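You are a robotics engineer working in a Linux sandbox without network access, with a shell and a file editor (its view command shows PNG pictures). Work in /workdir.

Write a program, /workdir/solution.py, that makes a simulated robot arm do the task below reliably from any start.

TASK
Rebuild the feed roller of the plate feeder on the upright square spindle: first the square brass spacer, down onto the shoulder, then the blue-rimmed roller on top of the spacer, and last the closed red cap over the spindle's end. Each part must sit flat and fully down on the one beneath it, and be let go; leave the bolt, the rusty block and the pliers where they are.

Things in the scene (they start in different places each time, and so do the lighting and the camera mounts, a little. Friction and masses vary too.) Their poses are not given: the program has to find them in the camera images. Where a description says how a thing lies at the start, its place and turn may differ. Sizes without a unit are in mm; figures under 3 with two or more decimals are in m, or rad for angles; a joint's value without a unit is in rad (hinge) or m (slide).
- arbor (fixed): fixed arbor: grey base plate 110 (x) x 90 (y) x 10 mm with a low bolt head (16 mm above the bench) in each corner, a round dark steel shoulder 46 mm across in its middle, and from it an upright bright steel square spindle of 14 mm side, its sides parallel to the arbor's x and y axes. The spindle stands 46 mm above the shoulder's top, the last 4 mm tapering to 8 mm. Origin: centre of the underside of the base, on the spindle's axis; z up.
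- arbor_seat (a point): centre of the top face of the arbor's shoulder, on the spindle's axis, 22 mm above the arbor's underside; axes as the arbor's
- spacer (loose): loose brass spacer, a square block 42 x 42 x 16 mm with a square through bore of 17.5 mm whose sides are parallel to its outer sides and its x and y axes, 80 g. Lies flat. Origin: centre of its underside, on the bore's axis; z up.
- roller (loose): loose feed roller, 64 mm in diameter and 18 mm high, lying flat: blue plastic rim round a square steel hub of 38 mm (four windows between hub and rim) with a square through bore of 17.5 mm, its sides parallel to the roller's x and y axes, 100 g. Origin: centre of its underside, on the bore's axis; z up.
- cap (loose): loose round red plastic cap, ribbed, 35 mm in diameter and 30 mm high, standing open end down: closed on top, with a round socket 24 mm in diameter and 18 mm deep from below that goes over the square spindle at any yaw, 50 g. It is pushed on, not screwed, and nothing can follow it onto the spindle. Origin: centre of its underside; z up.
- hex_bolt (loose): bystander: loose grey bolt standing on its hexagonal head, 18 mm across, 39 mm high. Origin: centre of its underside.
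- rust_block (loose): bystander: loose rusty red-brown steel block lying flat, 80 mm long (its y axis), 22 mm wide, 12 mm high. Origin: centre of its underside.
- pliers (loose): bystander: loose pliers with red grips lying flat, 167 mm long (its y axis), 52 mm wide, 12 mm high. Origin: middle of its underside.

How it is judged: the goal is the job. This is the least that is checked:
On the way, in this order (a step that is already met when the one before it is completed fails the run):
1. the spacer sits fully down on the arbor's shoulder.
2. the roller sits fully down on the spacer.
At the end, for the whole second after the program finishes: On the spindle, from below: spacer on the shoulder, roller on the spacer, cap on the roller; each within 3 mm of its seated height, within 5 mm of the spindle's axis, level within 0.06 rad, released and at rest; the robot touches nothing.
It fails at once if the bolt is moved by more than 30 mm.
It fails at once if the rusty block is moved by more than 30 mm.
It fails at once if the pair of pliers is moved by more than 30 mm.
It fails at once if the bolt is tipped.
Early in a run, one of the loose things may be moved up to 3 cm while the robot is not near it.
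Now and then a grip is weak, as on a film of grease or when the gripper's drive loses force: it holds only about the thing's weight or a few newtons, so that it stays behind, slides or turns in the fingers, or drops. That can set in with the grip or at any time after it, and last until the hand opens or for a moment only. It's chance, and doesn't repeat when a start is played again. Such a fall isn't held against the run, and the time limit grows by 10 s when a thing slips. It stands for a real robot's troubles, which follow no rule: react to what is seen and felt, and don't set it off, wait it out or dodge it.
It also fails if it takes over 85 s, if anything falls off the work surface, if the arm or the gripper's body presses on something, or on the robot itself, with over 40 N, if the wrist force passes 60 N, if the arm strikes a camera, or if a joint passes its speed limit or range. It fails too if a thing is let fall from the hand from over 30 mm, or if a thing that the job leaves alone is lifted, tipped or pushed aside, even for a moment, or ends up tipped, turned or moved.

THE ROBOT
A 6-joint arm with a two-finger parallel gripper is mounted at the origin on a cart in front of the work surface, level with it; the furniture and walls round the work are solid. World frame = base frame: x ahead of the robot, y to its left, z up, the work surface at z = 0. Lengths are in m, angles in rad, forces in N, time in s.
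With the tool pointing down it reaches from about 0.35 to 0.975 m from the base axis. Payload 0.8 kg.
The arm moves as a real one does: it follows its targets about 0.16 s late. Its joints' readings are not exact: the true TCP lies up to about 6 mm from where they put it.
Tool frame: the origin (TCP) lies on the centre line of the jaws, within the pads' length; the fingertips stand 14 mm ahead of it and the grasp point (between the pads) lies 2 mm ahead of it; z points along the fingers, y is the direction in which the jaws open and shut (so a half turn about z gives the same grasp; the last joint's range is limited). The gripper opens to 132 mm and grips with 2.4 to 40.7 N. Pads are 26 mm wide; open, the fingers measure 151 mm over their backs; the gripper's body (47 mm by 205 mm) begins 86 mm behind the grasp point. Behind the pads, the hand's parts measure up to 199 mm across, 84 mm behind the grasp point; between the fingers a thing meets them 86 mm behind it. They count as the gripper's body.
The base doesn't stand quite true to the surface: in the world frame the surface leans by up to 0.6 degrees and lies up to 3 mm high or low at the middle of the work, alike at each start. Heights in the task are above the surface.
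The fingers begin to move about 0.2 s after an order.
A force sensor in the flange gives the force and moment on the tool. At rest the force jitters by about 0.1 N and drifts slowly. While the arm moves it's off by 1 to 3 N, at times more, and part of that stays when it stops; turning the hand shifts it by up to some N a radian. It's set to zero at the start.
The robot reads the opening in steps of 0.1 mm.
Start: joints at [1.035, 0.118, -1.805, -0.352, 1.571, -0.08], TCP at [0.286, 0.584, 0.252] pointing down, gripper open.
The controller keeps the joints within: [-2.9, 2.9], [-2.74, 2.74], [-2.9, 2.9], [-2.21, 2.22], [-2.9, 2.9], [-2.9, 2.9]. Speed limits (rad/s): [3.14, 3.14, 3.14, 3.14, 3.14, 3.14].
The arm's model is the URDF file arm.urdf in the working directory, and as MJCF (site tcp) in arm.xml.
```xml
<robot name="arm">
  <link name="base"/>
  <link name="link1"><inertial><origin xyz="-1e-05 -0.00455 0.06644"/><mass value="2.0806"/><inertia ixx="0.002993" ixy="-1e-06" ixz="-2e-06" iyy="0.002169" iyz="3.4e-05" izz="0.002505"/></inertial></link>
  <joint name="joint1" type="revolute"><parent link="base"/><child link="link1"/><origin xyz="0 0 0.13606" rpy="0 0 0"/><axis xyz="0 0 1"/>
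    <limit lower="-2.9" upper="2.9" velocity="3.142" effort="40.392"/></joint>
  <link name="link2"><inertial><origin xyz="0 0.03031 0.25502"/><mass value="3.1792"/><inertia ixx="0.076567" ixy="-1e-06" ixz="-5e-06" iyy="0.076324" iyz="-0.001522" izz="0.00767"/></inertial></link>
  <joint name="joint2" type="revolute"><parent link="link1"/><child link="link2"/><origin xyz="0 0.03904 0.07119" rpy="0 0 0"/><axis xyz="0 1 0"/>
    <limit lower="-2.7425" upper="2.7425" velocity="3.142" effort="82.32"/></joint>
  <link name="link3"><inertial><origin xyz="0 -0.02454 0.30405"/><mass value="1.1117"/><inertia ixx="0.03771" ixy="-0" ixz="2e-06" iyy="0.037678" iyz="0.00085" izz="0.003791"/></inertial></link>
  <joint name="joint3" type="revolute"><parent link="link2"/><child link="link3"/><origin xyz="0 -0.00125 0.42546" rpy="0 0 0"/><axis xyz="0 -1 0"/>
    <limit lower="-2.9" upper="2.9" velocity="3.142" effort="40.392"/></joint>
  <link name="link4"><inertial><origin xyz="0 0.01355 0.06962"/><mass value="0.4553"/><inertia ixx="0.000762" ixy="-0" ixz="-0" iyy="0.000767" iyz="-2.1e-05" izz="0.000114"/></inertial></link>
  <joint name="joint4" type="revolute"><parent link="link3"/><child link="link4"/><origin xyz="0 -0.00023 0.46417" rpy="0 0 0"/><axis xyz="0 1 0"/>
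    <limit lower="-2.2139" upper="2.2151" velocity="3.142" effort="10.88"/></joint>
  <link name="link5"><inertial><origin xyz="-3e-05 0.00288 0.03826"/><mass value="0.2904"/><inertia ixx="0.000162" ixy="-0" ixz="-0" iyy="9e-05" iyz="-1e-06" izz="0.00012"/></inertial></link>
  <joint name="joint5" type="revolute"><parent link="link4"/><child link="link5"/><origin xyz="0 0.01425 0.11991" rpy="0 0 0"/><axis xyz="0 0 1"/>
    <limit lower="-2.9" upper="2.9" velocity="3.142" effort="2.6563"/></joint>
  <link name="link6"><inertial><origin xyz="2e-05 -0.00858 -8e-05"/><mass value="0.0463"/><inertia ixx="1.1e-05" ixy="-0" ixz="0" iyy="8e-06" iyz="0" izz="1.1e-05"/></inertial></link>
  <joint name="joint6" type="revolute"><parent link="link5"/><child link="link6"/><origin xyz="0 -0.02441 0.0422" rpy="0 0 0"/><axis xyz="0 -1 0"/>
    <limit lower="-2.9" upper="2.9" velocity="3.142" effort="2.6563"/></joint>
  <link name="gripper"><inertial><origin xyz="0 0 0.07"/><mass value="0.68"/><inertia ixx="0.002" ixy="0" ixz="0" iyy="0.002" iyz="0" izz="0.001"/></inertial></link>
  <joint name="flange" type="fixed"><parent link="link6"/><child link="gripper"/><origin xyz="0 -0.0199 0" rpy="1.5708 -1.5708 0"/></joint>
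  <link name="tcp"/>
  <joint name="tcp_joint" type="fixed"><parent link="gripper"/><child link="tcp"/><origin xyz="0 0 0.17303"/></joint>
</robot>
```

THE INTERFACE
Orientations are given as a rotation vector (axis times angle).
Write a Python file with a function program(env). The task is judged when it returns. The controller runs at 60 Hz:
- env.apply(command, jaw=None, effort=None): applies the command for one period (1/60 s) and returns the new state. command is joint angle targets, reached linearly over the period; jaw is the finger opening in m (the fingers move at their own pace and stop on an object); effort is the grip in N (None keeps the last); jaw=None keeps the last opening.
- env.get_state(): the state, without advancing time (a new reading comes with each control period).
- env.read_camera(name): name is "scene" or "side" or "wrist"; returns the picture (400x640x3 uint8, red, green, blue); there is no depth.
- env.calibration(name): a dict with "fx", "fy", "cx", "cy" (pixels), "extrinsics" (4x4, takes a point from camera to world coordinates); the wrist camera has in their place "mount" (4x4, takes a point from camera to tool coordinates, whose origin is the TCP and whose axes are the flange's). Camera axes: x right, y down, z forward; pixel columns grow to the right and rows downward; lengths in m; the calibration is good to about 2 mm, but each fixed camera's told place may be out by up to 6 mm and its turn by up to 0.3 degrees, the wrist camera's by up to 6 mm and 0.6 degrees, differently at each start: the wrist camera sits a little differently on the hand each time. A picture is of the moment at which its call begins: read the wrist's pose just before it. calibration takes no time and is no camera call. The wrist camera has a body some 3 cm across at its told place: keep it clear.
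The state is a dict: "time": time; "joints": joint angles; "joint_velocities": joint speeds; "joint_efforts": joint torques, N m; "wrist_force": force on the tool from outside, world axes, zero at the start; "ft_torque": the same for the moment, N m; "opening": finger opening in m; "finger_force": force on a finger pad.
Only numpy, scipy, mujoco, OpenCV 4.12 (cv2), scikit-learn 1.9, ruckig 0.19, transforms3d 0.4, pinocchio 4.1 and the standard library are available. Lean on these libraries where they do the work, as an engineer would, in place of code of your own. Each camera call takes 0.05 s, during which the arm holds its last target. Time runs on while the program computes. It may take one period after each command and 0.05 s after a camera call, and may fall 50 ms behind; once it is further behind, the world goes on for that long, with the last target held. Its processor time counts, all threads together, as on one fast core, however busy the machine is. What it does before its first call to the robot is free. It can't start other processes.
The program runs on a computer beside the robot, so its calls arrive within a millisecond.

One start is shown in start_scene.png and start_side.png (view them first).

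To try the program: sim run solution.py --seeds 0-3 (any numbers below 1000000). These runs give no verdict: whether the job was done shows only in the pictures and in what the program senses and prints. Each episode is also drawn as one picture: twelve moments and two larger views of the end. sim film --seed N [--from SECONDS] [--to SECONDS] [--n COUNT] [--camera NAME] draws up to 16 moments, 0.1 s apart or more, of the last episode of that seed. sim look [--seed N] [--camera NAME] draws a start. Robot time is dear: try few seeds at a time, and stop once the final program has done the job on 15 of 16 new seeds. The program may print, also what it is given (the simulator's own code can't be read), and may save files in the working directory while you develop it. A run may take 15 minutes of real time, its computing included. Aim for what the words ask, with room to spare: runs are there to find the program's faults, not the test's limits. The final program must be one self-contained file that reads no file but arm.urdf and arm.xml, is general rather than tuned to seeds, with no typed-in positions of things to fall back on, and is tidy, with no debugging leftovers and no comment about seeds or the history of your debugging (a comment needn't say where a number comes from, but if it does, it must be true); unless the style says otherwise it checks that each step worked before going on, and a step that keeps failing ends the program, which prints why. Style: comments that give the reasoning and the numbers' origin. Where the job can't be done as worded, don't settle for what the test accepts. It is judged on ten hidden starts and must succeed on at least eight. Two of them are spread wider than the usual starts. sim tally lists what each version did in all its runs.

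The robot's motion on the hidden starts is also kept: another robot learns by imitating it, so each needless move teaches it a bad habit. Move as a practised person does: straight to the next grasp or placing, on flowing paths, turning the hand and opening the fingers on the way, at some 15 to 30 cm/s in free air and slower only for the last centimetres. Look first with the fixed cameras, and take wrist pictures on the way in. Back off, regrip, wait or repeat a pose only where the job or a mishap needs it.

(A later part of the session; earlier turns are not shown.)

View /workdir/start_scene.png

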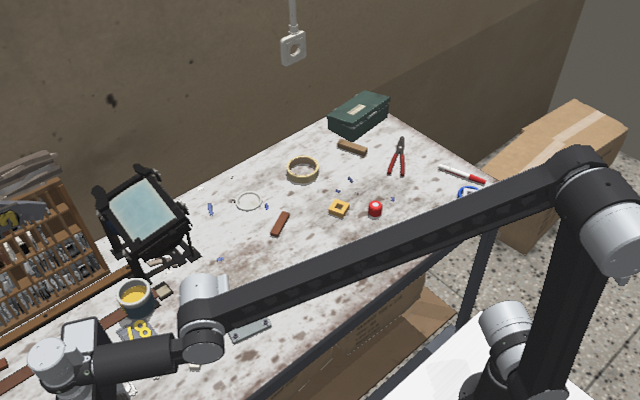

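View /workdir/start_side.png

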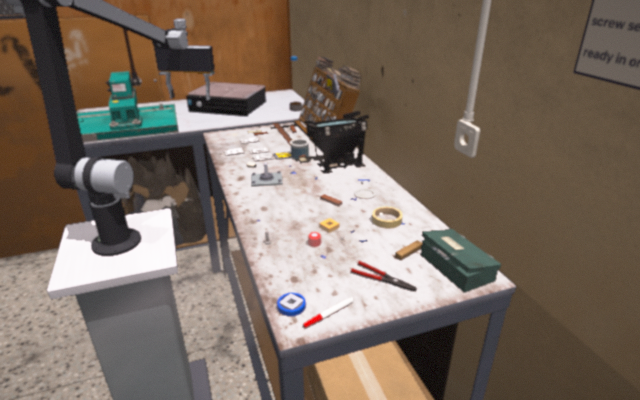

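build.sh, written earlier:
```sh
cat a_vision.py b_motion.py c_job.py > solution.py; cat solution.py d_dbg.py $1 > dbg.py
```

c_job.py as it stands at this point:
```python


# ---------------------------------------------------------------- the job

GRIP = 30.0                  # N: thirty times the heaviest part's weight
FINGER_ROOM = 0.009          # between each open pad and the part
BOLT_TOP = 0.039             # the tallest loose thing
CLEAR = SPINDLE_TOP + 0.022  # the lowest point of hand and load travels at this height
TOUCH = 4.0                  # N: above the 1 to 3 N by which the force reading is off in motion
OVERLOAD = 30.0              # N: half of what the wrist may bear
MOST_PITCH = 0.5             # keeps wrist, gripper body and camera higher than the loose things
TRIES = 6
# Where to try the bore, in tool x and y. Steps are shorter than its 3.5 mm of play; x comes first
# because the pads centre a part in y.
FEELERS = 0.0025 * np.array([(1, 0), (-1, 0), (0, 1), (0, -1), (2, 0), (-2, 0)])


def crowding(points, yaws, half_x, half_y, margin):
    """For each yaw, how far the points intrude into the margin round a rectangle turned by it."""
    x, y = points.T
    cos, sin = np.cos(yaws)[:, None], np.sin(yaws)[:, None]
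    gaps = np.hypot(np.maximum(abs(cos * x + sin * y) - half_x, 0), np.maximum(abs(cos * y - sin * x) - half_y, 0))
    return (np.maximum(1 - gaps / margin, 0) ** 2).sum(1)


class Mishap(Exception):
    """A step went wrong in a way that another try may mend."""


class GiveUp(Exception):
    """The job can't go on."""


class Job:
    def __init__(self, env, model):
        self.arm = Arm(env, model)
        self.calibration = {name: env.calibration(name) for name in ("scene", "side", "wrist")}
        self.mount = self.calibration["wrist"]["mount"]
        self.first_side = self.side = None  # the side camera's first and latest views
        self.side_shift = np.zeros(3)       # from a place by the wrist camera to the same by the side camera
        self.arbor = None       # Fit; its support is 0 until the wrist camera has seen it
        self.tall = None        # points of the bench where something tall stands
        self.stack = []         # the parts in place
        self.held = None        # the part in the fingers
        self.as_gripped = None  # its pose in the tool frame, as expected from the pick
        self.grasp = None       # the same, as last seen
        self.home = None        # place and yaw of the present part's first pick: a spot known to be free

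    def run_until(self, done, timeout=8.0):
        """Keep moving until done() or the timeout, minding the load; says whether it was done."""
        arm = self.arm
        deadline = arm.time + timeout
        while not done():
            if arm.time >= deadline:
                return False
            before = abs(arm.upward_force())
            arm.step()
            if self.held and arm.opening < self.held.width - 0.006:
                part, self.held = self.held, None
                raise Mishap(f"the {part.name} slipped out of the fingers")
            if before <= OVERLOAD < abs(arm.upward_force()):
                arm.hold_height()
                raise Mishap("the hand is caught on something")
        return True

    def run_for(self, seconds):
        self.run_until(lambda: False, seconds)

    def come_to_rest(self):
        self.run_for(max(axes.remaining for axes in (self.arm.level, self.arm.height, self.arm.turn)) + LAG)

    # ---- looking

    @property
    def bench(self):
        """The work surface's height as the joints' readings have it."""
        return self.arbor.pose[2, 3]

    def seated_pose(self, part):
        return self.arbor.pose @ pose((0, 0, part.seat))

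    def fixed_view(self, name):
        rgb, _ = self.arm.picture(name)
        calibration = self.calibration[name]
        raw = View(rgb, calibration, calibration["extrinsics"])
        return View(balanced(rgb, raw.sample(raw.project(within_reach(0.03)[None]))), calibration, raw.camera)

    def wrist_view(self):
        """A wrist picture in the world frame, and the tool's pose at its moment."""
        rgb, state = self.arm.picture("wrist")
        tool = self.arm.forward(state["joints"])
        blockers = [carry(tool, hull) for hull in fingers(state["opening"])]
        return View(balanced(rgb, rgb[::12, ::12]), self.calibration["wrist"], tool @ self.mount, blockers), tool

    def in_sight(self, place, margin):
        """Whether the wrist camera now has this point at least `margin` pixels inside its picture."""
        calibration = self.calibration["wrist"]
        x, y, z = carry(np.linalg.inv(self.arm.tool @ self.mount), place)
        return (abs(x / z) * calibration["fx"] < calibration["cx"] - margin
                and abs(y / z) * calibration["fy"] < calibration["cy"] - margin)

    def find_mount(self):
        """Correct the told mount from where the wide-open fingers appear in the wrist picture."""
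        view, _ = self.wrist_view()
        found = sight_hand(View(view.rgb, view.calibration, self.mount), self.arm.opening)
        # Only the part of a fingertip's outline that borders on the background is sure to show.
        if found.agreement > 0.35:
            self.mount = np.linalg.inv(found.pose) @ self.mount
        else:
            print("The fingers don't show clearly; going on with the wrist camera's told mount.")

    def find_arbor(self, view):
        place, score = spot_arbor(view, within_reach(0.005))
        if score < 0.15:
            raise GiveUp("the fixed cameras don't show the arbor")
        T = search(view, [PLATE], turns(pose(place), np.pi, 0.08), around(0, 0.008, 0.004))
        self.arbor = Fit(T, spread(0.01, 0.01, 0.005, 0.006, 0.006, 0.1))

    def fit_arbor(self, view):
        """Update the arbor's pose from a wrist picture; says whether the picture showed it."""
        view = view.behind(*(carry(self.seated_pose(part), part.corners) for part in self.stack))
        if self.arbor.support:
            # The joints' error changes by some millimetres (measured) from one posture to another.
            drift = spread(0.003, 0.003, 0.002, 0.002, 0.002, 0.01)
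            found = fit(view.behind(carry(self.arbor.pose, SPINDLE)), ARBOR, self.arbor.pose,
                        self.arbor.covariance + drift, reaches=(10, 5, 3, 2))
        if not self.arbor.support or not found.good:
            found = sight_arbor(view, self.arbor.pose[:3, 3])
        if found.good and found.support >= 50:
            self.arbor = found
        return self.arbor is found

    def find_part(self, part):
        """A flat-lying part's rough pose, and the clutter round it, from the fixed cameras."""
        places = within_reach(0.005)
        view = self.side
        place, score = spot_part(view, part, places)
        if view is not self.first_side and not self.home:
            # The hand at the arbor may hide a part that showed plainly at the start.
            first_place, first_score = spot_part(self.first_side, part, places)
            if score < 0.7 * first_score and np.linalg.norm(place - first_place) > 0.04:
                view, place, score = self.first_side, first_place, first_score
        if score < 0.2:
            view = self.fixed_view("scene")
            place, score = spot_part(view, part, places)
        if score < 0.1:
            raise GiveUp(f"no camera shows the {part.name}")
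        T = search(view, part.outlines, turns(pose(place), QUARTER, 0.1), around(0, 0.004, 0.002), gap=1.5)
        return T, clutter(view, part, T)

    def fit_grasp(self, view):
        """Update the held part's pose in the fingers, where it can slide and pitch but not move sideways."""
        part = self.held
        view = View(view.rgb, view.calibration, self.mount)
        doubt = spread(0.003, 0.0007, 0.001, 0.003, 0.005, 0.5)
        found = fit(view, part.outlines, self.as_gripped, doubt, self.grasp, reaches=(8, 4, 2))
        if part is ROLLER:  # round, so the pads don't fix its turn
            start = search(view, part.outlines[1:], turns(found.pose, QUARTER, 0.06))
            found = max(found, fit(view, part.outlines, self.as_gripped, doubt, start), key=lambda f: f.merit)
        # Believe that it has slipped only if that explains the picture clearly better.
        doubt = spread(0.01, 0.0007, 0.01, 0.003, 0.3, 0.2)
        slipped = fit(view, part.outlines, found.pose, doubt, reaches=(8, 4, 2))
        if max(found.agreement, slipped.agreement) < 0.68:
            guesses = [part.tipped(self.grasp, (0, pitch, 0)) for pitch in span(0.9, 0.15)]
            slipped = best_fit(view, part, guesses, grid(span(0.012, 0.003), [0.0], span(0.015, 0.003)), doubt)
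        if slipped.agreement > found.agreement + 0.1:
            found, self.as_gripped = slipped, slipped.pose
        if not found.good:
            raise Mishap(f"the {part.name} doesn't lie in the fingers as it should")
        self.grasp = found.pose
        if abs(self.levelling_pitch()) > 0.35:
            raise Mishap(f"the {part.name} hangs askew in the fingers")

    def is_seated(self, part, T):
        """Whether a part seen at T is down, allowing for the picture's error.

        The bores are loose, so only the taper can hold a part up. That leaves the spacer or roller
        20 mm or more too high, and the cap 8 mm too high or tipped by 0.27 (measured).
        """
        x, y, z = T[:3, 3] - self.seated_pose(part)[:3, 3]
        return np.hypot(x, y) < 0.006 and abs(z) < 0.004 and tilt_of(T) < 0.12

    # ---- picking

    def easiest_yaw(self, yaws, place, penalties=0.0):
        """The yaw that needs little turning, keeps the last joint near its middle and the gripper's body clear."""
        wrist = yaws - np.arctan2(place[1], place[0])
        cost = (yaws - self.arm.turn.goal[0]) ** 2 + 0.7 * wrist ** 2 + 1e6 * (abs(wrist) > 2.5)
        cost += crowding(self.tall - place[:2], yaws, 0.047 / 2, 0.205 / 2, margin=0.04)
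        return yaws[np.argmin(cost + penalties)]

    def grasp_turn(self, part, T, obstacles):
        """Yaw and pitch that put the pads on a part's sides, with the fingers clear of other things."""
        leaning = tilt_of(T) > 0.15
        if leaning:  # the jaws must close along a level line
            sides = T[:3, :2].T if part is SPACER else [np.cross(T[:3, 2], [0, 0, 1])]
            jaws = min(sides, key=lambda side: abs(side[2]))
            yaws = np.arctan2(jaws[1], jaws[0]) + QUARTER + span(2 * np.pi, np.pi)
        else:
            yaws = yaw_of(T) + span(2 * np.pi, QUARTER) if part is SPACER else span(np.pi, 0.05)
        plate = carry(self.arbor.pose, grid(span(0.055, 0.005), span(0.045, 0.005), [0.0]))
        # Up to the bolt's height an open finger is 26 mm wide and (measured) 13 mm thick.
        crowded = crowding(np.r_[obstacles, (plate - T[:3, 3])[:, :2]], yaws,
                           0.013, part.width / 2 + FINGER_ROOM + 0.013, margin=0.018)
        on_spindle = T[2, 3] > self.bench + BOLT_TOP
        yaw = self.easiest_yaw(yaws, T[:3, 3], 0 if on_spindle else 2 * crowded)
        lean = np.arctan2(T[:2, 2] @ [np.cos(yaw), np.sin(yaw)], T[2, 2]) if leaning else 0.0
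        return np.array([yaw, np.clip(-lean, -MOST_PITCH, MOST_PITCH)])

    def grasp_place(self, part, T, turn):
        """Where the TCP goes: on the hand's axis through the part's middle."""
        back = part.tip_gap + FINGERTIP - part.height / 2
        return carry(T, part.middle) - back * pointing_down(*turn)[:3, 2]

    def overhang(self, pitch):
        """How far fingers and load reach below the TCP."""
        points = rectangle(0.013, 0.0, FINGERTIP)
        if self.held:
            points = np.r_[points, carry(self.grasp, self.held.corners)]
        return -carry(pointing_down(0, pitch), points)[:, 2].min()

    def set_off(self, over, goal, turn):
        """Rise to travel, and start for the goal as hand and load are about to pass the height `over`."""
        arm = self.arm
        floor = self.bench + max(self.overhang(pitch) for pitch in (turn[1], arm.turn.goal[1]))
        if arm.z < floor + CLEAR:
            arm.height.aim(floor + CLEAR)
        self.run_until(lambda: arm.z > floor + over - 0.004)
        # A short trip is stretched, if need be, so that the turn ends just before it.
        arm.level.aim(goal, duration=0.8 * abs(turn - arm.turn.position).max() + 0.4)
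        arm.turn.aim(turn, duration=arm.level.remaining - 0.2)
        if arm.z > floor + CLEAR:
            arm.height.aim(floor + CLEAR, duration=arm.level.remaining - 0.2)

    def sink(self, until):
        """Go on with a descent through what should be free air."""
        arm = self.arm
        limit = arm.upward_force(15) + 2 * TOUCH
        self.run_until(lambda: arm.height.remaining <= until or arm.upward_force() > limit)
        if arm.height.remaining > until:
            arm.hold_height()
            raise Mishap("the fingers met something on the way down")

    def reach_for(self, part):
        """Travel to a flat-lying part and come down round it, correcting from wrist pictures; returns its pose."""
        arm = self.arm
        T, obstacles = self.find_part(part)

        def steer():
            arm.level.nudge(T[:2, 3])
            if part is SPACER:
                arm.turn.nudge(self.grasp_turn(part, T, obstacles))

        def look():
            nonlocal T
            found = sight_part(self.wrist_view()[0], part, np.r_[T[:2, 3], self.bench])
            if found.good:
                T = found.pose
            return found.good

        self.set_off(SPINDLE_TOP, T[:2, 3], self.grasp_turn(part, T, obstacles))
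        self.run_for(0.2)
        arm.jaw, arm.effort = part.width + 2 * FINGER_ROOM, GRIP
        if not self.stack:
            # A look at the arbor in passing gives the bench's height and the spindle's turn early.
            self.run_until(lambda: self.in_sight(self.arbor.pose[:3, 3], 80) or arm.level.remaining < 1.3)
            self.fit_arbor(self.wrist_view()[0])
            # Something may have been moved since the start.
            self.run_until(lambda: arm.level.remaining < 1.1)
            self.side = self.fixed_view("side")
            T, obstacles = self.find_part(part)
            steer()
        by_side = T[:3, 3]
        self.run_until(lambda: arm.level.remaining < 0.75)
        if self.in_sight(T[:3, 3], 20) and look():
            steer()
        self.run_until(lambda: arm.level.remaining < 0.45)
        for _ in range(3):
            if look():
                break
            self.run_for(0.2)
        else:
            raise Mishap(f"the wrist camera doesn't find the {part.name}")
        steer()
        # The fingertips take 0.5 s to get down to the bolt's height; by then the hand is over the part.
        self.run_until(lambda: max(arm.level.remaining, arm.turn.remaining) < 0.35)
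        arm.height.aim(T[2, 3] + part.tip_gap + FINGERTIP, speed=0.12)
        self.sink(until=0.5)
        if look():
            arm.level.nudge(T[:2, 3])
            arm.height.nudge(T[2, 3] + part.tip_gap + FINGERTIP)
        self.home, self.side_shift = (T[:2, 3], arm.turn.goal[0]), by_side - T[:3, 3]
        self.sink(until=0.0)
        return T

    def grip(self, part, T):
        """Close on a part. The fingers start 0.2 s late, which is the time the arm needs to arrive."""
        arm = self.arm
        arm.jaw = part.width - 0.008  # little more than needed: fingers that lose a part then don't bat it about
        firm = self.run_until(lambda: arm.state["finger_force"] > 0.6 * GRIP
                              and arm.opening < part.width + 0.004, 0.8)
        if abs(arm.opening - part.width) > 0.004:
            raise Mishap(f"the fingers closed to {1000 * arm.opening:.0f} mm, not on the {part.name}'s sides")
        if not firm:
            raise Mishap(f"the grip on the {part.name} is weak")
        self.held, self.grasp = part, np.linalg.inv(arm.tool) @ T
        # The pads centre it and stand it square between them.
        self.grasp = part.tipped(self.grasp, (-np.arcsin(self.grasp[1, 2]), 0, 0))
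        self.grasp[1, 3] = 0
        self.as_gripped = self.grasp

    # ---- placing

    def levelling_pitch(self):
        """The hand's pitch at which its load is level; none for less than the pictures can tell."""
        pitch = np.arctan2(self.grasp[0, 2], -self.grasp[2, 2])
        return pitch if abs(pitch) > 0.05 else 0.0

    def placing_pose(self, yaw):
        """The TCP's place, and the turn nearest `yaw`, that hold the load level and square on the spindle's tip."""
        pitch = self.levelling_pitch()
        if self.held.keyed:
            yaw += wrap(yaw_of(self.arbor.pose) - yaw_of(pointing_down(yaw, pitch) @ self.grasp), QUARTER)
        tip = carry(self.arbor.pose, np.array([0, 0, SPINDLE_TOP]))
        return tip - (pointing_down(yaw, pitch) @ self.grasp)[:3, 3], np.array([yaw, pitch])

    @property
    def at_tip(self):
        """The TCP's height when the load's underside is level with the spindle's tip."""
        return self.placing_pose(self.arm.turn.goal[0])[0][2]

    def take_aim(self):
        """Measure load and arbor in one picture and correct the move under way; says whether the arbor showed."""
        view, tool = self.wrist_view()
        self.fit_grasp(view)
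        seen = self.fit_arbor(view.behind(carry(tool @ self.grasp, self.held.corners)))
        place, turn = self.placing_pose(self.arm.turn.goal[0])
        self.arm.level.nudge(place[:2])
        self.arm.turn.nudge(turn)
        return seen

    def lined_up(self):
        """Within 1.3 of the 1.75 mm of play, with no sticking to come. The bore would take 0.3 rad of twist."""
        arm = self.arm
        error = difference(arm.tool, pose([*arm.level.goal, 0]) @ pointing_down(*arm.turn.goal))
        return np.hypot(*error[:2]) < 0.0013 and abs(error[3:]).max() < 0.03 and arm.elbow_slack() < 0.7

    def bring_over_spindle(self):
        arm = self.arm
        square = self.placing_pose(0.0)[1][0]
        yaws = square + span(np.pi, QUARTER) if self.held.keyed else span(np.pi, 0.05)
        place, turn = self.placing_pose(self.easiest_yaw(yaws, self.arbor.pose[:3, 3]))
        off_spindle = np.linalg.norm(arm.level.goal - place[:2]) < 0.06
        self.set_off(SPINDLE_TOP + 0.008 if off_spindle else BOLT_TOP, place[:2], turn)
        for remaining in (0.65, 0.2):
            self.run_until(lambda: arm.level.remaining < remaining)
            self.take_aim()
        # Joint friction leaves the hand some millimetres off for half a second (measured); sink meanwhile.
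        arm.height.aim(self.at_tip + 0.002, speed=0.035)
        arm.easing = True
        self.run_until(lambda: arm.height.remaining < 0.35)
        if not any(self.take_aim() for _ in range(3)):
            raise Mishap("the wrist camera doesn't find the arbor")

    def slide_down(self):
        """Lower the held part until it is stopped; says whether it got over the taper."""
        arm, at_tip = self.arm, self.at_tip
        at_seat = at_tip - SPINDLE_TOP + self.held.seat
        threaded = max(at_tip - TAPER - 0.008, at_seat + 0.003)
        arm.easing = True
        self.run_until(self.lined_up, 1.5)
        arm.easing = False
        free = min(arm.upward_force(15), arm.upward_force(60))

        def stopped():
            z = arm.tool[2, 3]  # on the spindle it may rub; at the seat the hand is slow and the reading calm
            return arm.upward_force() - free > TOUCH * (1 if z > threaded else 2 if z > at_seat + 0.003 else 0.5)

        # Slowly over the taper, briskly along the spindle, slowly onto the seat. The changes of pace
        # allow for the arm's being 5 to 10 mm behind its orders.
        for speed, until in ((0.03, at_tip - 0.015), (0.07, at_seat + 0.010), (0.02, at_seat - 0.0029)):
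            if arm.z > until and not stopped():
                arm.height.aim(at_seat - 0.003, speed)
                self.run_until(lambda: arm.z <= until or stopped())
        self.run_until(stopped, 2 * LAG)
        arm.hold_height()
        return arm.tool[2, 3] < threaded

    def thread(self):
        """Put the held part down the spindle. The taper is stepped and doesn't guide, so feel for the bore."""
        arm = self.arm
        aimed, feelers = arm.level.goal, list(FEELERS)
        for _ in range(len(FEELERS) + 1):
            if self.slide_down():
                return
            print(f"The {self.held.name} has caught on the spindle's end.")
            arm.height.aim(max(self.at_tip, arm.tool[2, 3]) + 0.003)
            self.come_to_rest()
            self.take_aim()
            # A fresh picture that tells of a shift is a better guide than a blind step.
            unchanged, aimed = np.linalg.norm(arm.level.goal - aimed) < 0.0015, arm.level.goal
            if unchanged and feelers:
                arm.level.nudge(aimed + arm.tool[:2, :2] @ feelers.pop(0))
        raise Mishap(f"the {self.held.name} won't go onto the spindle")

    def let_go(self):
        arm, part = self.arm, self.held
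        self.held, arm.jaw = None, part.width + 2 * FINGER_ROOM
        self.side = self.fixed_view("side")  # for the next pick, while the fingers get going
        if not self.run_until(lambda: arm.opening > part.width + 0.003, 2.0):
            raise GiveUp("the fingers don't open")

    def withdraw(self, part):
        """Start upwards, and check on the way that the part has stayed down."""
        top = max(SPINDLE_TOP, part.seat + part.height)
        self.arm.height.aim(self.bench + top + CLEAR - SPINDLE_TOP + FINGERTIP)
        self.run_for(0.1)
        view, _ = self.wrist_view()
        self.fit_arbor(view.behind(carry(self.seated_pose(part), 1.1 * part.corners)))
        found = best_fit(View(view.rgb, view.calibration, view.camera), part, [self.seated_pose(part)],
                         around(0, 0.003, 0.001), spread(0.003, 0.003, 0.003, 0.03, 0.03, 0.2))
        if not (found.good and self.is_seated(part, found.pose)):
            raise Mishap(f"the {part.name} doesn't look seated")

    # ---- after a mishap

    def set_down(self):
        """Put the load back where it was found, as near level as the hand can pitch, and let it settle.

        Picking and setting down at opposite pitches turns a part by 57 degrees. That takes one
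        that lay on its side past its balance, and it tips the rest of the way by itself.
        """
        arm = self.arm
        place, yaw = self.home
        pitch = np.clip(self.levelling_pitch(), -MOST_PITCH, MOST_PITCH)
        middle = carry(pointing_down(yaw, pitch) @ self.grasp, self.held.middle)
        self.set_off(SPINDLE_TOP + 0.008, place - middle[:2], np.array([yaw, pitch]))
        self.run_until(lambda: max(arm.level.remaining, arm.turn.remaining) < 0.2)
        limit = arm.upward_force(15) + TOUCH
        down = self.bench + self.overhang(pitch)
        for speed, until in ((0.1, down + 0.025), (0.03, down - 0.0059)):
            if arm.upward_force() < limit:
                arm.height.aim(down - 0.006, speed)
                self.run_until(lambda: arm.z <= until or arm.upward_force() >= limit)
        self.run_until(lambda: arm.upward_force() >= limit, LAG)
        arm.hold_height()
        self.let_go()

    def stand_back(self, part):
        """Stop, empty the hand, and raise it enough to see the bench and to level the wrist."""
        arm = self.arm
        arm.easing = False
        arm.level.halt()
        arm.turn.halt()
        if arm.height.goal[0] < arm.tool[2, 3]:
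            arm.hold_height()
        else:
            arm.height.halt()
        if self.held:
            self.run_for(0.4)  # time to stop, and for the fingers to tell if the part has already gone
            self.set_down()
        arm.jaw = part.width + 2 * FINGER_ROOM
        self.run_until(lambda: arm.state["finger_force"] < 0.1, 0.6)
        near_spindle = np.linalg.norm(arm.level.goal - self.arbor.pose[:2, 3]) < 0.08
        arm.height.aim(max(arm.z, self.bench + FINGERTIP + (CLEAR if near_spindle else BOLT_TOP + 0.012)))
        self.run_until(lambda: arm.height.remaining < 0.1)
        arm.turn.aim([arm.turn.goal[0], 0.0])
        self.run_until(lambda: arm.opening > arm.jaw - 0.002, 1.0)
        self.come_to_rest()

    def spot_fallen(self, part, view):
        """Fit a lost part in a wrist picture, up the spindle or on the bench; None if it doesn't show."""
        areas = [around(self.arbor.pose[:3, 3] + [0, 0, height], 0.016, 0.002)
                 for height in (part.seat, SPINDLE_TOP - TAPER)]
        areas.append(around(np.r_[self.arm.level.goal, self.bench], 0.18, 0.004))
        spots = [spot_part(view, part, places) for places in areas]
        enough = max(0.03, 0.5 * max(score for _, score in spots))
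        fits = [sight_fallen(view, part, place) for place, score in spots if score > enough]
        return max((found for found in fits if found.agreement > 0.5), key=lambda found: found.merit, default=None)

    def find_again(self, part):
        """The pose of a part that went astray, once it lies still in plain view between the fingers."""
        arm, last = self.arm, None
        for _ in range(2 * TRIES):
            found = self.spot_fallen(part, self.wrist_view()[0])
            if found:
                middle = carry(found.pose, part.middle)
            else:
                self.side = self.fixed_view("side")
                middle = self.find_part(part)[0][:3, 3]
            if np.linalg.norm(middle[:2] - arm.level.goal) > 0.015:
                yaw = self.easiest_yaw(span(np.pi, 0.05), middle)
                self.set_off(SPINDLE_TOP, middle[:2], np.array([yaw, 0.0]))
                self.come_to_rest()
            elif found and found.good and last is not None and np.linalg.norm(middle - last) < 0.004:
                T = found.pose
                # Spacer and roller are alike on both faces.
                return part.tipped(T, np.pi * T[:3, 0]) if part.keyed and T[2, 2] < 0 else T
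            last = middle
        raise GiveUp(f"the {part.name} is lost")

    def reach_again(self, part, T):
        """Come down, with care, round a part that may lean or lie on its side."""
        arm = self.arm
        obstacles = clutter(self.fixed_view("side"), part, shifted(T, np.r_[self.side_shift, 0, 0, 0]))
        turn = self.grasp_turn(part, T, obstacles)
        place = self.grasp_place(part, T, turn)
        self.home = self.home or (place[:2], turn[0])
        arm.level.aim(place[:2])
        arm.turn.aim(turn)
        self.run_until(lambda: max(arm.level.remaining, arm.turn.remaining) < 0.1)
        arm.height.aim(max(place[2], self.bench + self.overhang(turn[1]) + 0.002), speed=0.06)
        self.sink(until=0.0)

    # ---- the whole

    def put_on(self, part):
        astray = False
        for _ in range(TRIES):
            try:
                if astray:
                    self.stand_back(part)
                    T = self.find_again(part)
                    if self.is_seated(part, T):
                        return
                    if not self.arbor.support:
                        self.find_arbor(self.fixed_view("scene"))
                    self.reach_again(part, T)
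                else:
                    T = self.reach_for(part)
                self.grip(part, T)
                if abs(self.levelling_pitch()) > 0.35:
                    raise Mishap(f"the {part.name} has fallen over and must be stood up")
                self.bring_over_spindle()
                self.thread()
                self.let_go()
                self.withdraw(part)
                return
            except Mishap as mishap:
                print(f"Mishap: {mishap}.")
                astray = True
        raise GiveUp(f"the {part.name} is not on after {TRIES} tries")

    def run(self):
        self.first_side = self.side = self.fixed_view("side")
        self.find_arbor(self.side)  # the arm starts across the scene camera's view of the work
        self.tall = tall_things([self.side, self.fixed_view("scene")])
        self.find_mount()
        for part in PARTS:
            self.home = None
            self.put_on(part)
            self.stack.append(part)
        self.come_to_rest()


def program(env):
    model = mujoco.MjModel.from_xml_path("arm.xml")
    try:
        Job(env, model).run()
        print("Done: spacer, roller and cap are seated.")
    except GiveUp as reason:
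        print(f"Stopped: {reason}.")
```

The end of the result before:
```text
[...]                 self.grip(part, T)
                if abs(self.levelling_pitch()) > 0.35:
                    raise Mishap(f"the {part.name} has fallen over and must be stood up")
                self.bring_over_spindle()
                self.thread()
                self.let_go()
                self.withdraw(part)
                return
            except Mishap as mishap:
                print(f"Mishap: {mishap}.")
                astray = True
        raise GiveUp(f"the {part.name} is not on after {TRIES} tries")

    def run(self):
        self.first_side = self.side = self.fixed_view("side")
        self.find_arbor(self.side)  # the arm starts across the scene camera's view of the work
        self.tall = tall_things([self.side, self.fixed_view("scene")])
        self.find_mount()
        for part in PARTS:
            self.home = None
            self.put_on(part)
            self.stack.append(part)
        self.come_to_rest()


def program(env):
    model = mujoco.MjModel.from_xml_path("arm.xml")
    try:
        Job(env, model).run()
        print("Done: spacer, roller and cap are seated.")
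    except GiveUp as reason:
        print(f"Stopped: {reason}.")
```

```bash
cd /workdir && python - <<'E'
s=open('c_job.py').read()
s=s.replace("""        self.run_until(self.lined_up, 1.5)
""","""        # Decide as late as can be: just before the descent would brake to wait above the tip.
        self.run_until(lambda: arm.height.remaining < 0.16 and self.lined_up(), 1.5)
""")
open('c_job.py','w').write(s)
E
cat x_drop.py d_dbg.py; sh build.sh x_drop.py; sim run dbg.py --seeds 13,14
```

```text
_done={};_rng=[]
def _tamper(j,e):
    if not _job: return j,e
    s=_job[0]
    if not _rng: _rng.append(np.random.default_rng(int(abs(_rec['cal_side']['extrinsics'][0,3])*1e7)).uniform(0.0,.13,3))
    if s.held and s.held.name not in _done and s.arm.z>.08 and np.linalg.norm(s.arm.tool[:2,3]-s.arbor.pose[:2,3])<.005+_rng[0][PARTS.index(s.held)]:
        _done[s.held.name]=(_now[0],s.held.width);print('INJECT drop',s.held.name,_rng[0][PARTS.index(s.held)].round(3))
    for t,w in _done.values():
        if _now[0]-t<.2: return w+.003,e
    return j,e

# ======== development wrapper
import pickle, time as _t, sys as _s, traceback as _tb
_program=program; _fit=fit; _rec=dict(log=[],pics=[],fits=[]); _now=[0]
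class _Env:
    def __init__(s,e): s.e=e
    def get_state(s): return s.e.get_state()
    def calibration(s,n): c=s.e.calibration(n); _rec['cal_'+n]=c; return c
    def apply(s,q,jaw=None,effort=None):
        jaw,effort=_tamper(jaw,effort)
        st=s.e.apply(q,jaw,effort); _rec['log'].append((np.array(q),jaw,st)); _now[0]=st['time']; return st
    def read_camera(s,n):
        st=s.e.get_state(); im=s.e.read_camera(n); _rec['pics'].append((n,st,im)); return im
def _tamper(j,e): return j,e
def fit(view,outlines,*a,**k):
    f=_fit(view,outlines,*a,**k)
    _rec['fits'].append(dict(t=_now[0],who=_s._getframe(1).f_code.co_name,pic=len(_rec['pics'])-1,cam=view.camera,pose=f.pose,sd=np.sqrt(np.diag(f.covariance)),ag=f.agreement,n=f.support,corners=[o.corners for o in outlines]))
    return f
_print=print
def print(*a): _print('[%.2f]'%_now[0],*a)
_job=[]
def _wrap(n):
    g=getattr(Job,n)
    def h(s,*a,**k):
        _job[:]=[s]; t=_now[0]; r=g(s,*a,**k); _rec.setdefault('ev',[]).append((n,t,_now[0],r if isinstance(r,(float,bool,np.bool_)) else None)); return r
    setattr(Job,n,h)
for _n in ('reach_for','grip','bring_over_spindle','slide_down','let_go','is_seated','find_again','set_down'):
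    if hasattr(Job,_n): _wrap(_n)
_is=Job.is_seated
def _seated(s,part,T):
    print(part.name,'vs seat',np.round((T[:3,3]-s.seated_pose(part)[:3,3])*1e3,1),'tilt %.3f'%tilt_of(T)); return _is(s,part,T)
Job.is_seated=_seated
_sd=Job.slide_down
def _slide(s):
    n=len(_rec['log']);t=_now[0];tip=s.at_tip;g=s.arm.level.goal.copy();r=_sd(s);_rec.setdefault('slides',[]).append((n,len(_rec['log']),tip,g));return r
Job.slide_down=_slide
def _report():
    a=_job[0].arm;o=[]
    for n,m,tip,g in _rec.get('slides',[]):
        P=np.array([a.forward(x[2]['joints'])[:3,3] for x in _rec['log'][n:m]]);k=(P[:,2]<tip-.002)&(P[:,2]>tip-.008)
        if k.any():o.append('%.1fmm/%.2fs'%(np.linalg.norm(P[k,:2]-g,axis=1).max()*1e3,k.argmax()/60))
    _print('entry',*o)
def program(env):
    try: _program(_Env(env))
    except Exception: _print(_tb.format_exc())
    finally:
        tag='%04d'%(abs(_rec['cal_side']['extrinsics'][0,3])*1e7%10000)
        _print('rec',tag,' '.join('%s@%.1f%s'%(n[:5],b,'' if r is None else '=%.1f'%(r*1e3) if isinstance(r,float) else '=%s'%r) for n,a,b,r in _rec.get('ev',[])))
        _report();pickle.dump(_rec,open('data/r%s.pkl'%tag,'wb'))
seed 13: ran (15.11 s, 1.51 s of it while the program computed)
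  peaks (forces smoothed over 0.04 s; joint_speed as a share of its limit): {'wrist_N': 8.51, 'joint_speed': 0.49}
  printed:
    [5.22] INJECT drop spacer 0.038
    [5.67] Mishap: the spacer doesn't lie in the fingers as it should.
    [5.75] Mishap: the spacer slipped out of the fingers.
    [7.92] spacer vs seat [137.1 184.8 -24.7] tilt 1.467
    [10.47] Mishap: the fingers met something on the way down.
    [11.68] Stopped: the spacer is lost.
    rec 9121 reach@3.5 grip@3.8 find_@7.9 is_se@7.9=False
    entry
seed 14: ran (18.57 s, 0.89 s of it while the program computed)
  peaks (forces smoothed over 0.04 s; joint_speed as a share of its limit): {'wrist_N': 20.49, 'joint_speed': 0.32}
  printed:
    [5.72] INJECT drop spacer 0.1
    [6.10] Mishap: the spacer doesn't lie in the fingers as it should.
    [6.25] Mishap: the spacer slipped out of the fingers.
    [7.95] spacer vs seat [ 82.6 -65.9 -20.7] tilt 0.003
    [9.74] Mishap: the fingers met something on the way down.
    [10.99] spacer vs seat [ 82.6 -66.  -20.7] tilt 0.008
    [12.11] Mishap: the fingers met something on the way down.
    [13.36] spacer vs seat [ 82.4 -65.9 -21.1] tilt 0.004
    [14.58] Mishap: the fingers met something on the way down.
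    [15.83] spacer vs seat [ 81.6 -64.  -20.6] tilt 0.011
    [17.27] Mishap: the fingers met something on the way down.
    [17.27] Stopped: the spacer is not on after 6 tries.
    rec 6639 reach@4.1 grip@4.5 find_@8.0 is_se@8.0=False find_@11.0 is_se@11.0=False find_@13.4 is_se@13.4=False find_@15.8 is_se@15.8=False
    entry
seed 13 drawn, picture: /workdir/pics/film_31_13.png
seed 14 drawn, picture: /workdir/pics/film_31_14.png
2 run
```

View /workdir/pics/film_31_13.png

View /workdir/pics/film_31_14.png

```bash
cd /workdir && cat show.py jl.py; sim tally | tail -30
```

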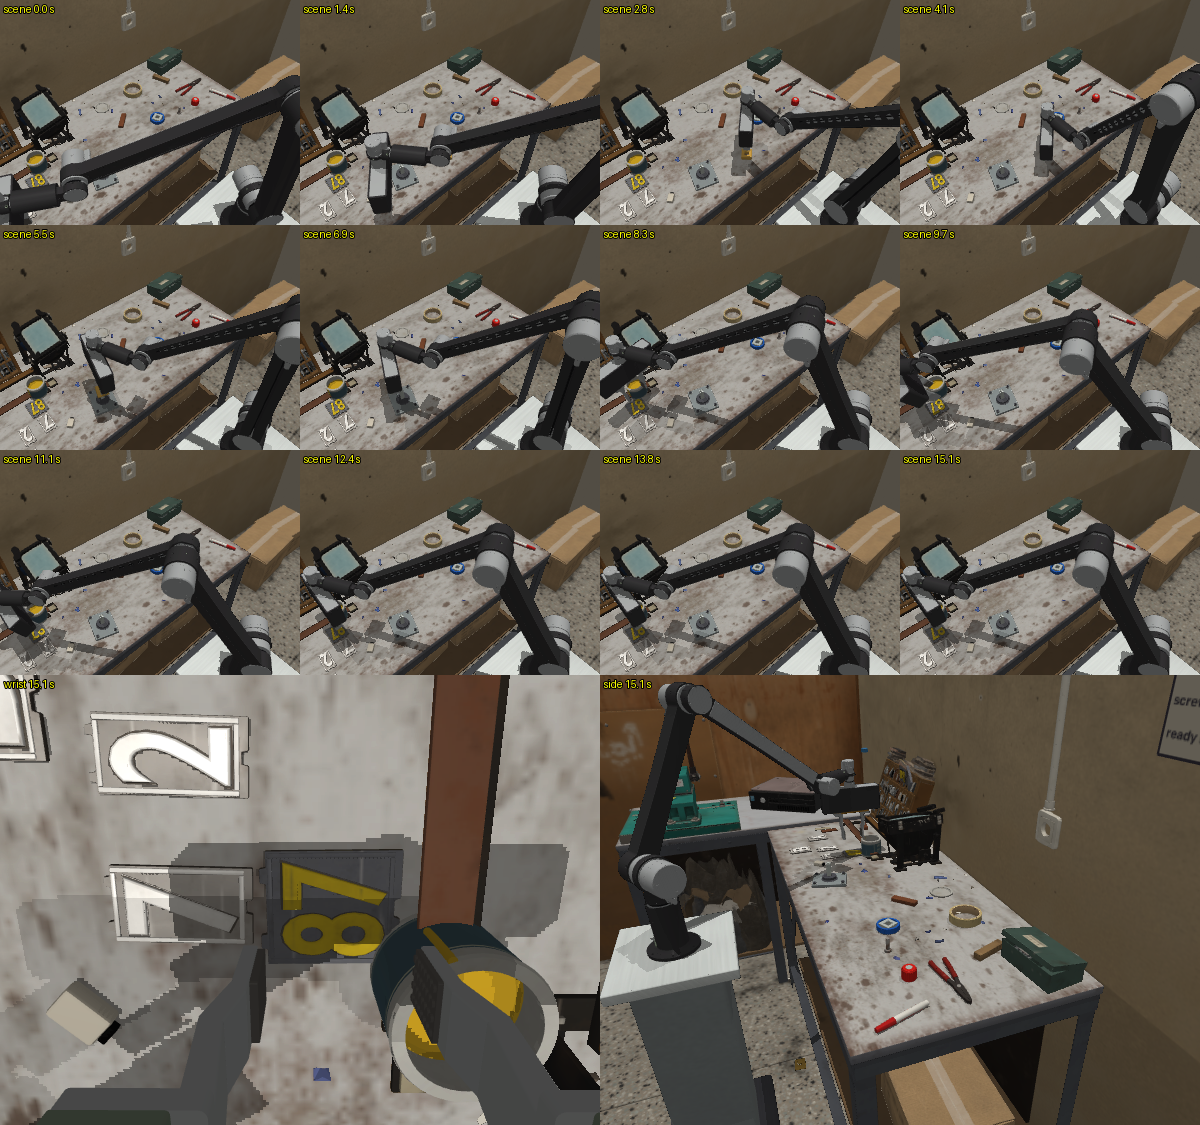

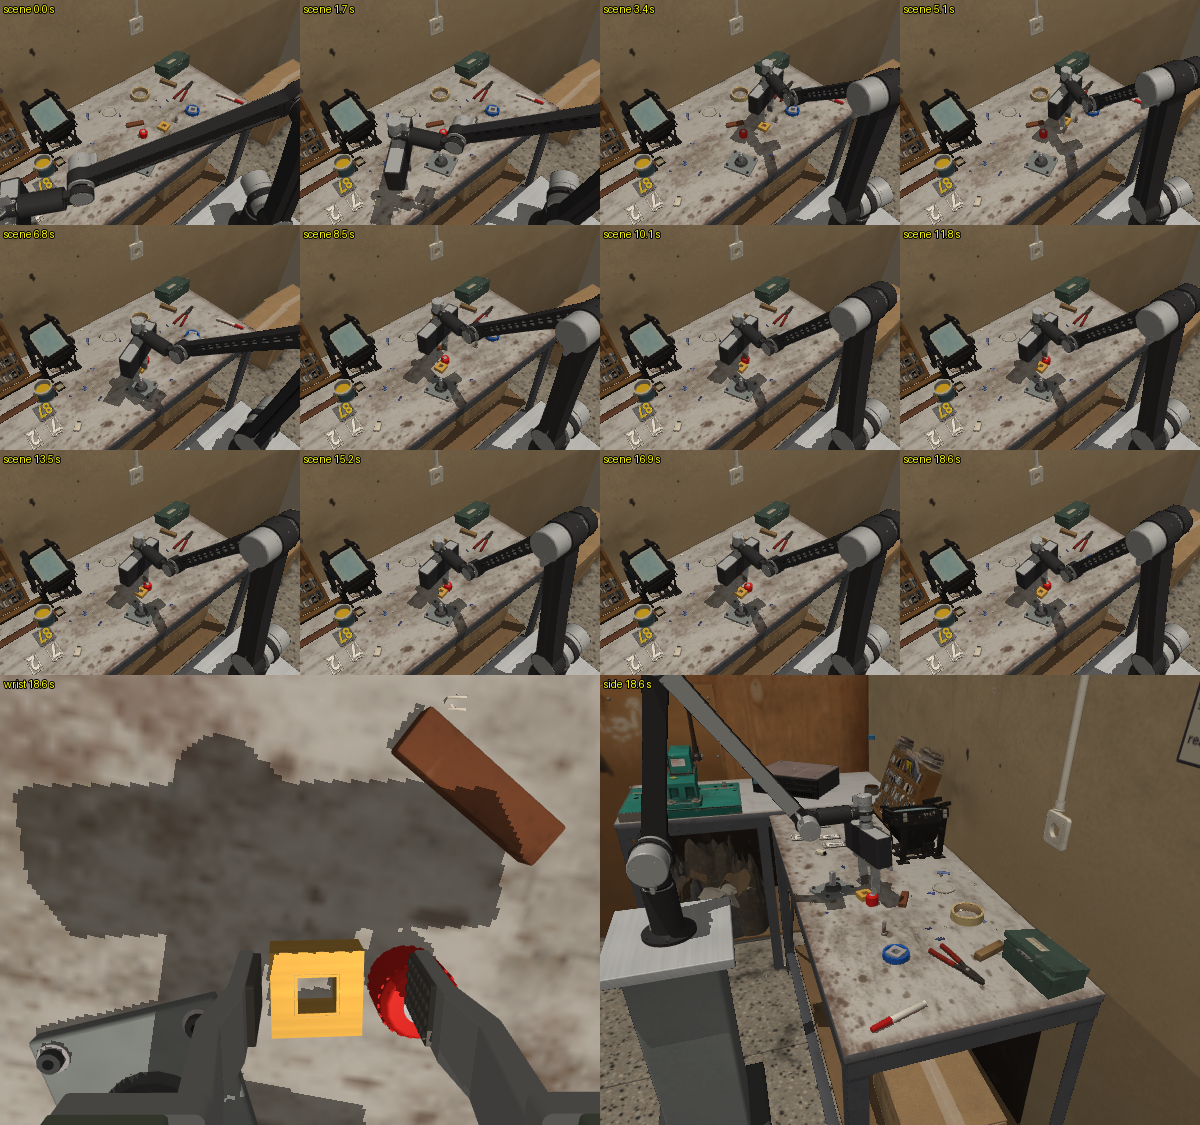

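```text
import pickle,sys
from solution import *
from kin import fk
np.set_printoptions(precision=1,suppress=True,linewidth=220)
r=pickle.load(open('data/r%s.pkl'%sys.argv[1],'rb')); t0,t1=(float(a) for a in (sys.argv[3:5] or (0,999)))
if 'f' in sys.argv[2]:
  for f in r['fits']:
    if t0<=f['t']<=t1: print('%5.2f %-11s pic%-2d'%(f['t'],f['who'],f['pic']),f['pose'][:3,3]*1e3,'axis',f['pose'][:2,2]*1e3,'yaw %.1f'%np.degrees(wrap(yaw_of(f['pose']),QUARTER)),'sd',f['sd'][:5]*1e3,'ag %.2f n %d'%(f['ag'],f['n']))
if 'p' in sys.argv[2]:
  ims=[]
  for i,(n,st,im) in enumerate(r['pics']):
    if n!='wrist' or not t0<=st['time']<=t1: continue
    im=np.clip(im*1.25,0,255).astype('u1')
    for f in {f['who']:f for f in r['fits'] if f['pic']==i}.values():
        v=View(im,r['cal_'+n],f['cam'])
        for c in f['corners']: cv2.polylines(im,[cv2.convexHull((v.project(carry(f['pose'],c))*16).astype('i4'))],True,(0,255,0) if f['ag']>.6 else (255,0,255),1,cv2.LINE_AA,4)
    cv2.putText(im,'%d %.2f'%(i,st['time']),(5,20),0,.7,(255,255,0),2);ims.append(im)
  ims=ims[:24];n=4 if len(ims)>12 else 3
  while len(ims)%n: ims.append(ims[0]*0)
  cv2.imwrite('m1.png',np.vstack([np.hstack(ims[i:i+n]) for i in range(0,len(ims),n)])[...,::-1])
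if 'l' in sys.argv[2]:
  for q,j,s in r['log'][::3]:
    if t0<=s['time']<=t1: print('%.2f'%s['time'],fk(q)[:3,3]*1e3,fk(s['joints'])[:3,3]*1e3,s['wrist_force'],s['ft_torque']*1e2,'%.1f %.1f'%(s['opening']*1e3,s['finger_force']))
if 's' in sys.argv[2]:
  t=np.array([s['time'] for q,j,s in r['log']]);T=np.array([fk(s['joints']) for q,j,s in r['log']]);P=T[:,:3,3]
  v=np.linalg.norm(np.gradient(P,t,axis=0),axis=1);im=np.full((900,1900,3),255,'u1')
  for y,c in((300-v*800,(0,0,255)),(550-P[:,2]*1000,(255,0,0)),(650-np.unwrap([yaw_of(a) for a in T])*60,(0,150,0)),(850-np.array([s['wrist_force'][2] for q,j,s in r['log']])*5,(0,0,0))):
    cv2.polylines(im,[np.c_[t/t[-1]*1890,y].astype('i4')],False,c)
  for k in range(int(t[-1])+1): cv2.putText(im,str(k),(int(k/t[-1]*1890),895),0,.4,0)
  for y in(300,220,140,60): cv2.line(im,(0,y),(1900,y),(200,200,200))
  cv2.imwrite('m2.png',im);d=np.diff(t);print('gaps',[(round(float(a),2),round(float(b),3)) for a,b in zip(t,d) if b>.07 or .02<b<.06])
import pickle,sys,numpy as np
from kin import fk
np.set_printoptions(precision=1,suppress=True,linewidth=220)
r=pickle.load(open('data/r%s.pkl'%sys.argv[1],'rb'));t0,t1=map(float,sys.argv[2:4])
for q,j,s in r['log'][::int(sys.argv[4])]:
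    if t0<=s['time']<=t1: print('%.2f'%s['time'],fk(q)[:3,3]*1e3,(fk(s['joints'])-fk(q))[:3,3]*1e3,(s['joints']-q)*1e3,s['joint_efforts'][:5],s['wrist_force'],'%.0f'%s['finger_force'])
version 1, probe0.py: 3 runs, on seeds 0-2; peak wrist force 1 N, highest fall 0 mm, largest shift of a thing to be left alone 0 mm
version 2, probe1.py: 1 runs, on seeds 0; peak wrist force 2 N, highest fall 0 mm, largest shift of a thing to be left alone 0 mm
version 3, dbg.py: 1 runs, on seeds 0; peak wrist force 15 N, highest fall 0 mm, largest shift of a thing to be left alone 0 mm
version 4, dbg.py: 4 runs, on seeds 1-4; peak wrist force 15 N, highest fall 0 mm, largest shift of a thing to be left alone 0 mm
version 5, dbg.py: 2 runs, on seeds 5-6; peak wrist force 10 N, highest fall 0 mm, largest shift of a thing to be left alone 0 mm
version 6, dbg.py: 2 runs, on seeds 7-8; peak wrist force 9 N, highest fall 0 mm, largest shift of a thing to be left alone 0 mm
version 7, dbg.py: 1 runs, on seeds 9; peak wrist force 28 N, highest fall 0 mm, largest shift of a thing to be left alone 0 mm
version 8, dbg.py: 1 runs, on seeds 10; peak wrist force 15 N, highest fall 14 mm, largest shift of a thing to be left alone 0 mm
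version 9, dbg.py: 3 runs, on seeds 10-12; peak wrist force 10 N, highest fall 40 mm, largest shift of a thing to be left alone 0 mm
version 10, dbg.py: 7 runs, on seeds 20-23,31,42,65; peak wrist force 34 N, highest fall 0 mm, largest shift of a thing to be left alone 0 mm
version 11, dbg.py: 4 runs, on seeds 20,22,54,65; peak wrist force 9 N, highest fall 0 mm, largest shift of a thing to be left alone 0 mm
version 12, dbg.py: 2 runs, on seeds 13-14; peak wrist force 20 N, highest fall 683 mm, largest shift of a thing to be left alone 0 mm
The program as it stands hasn't run.
```

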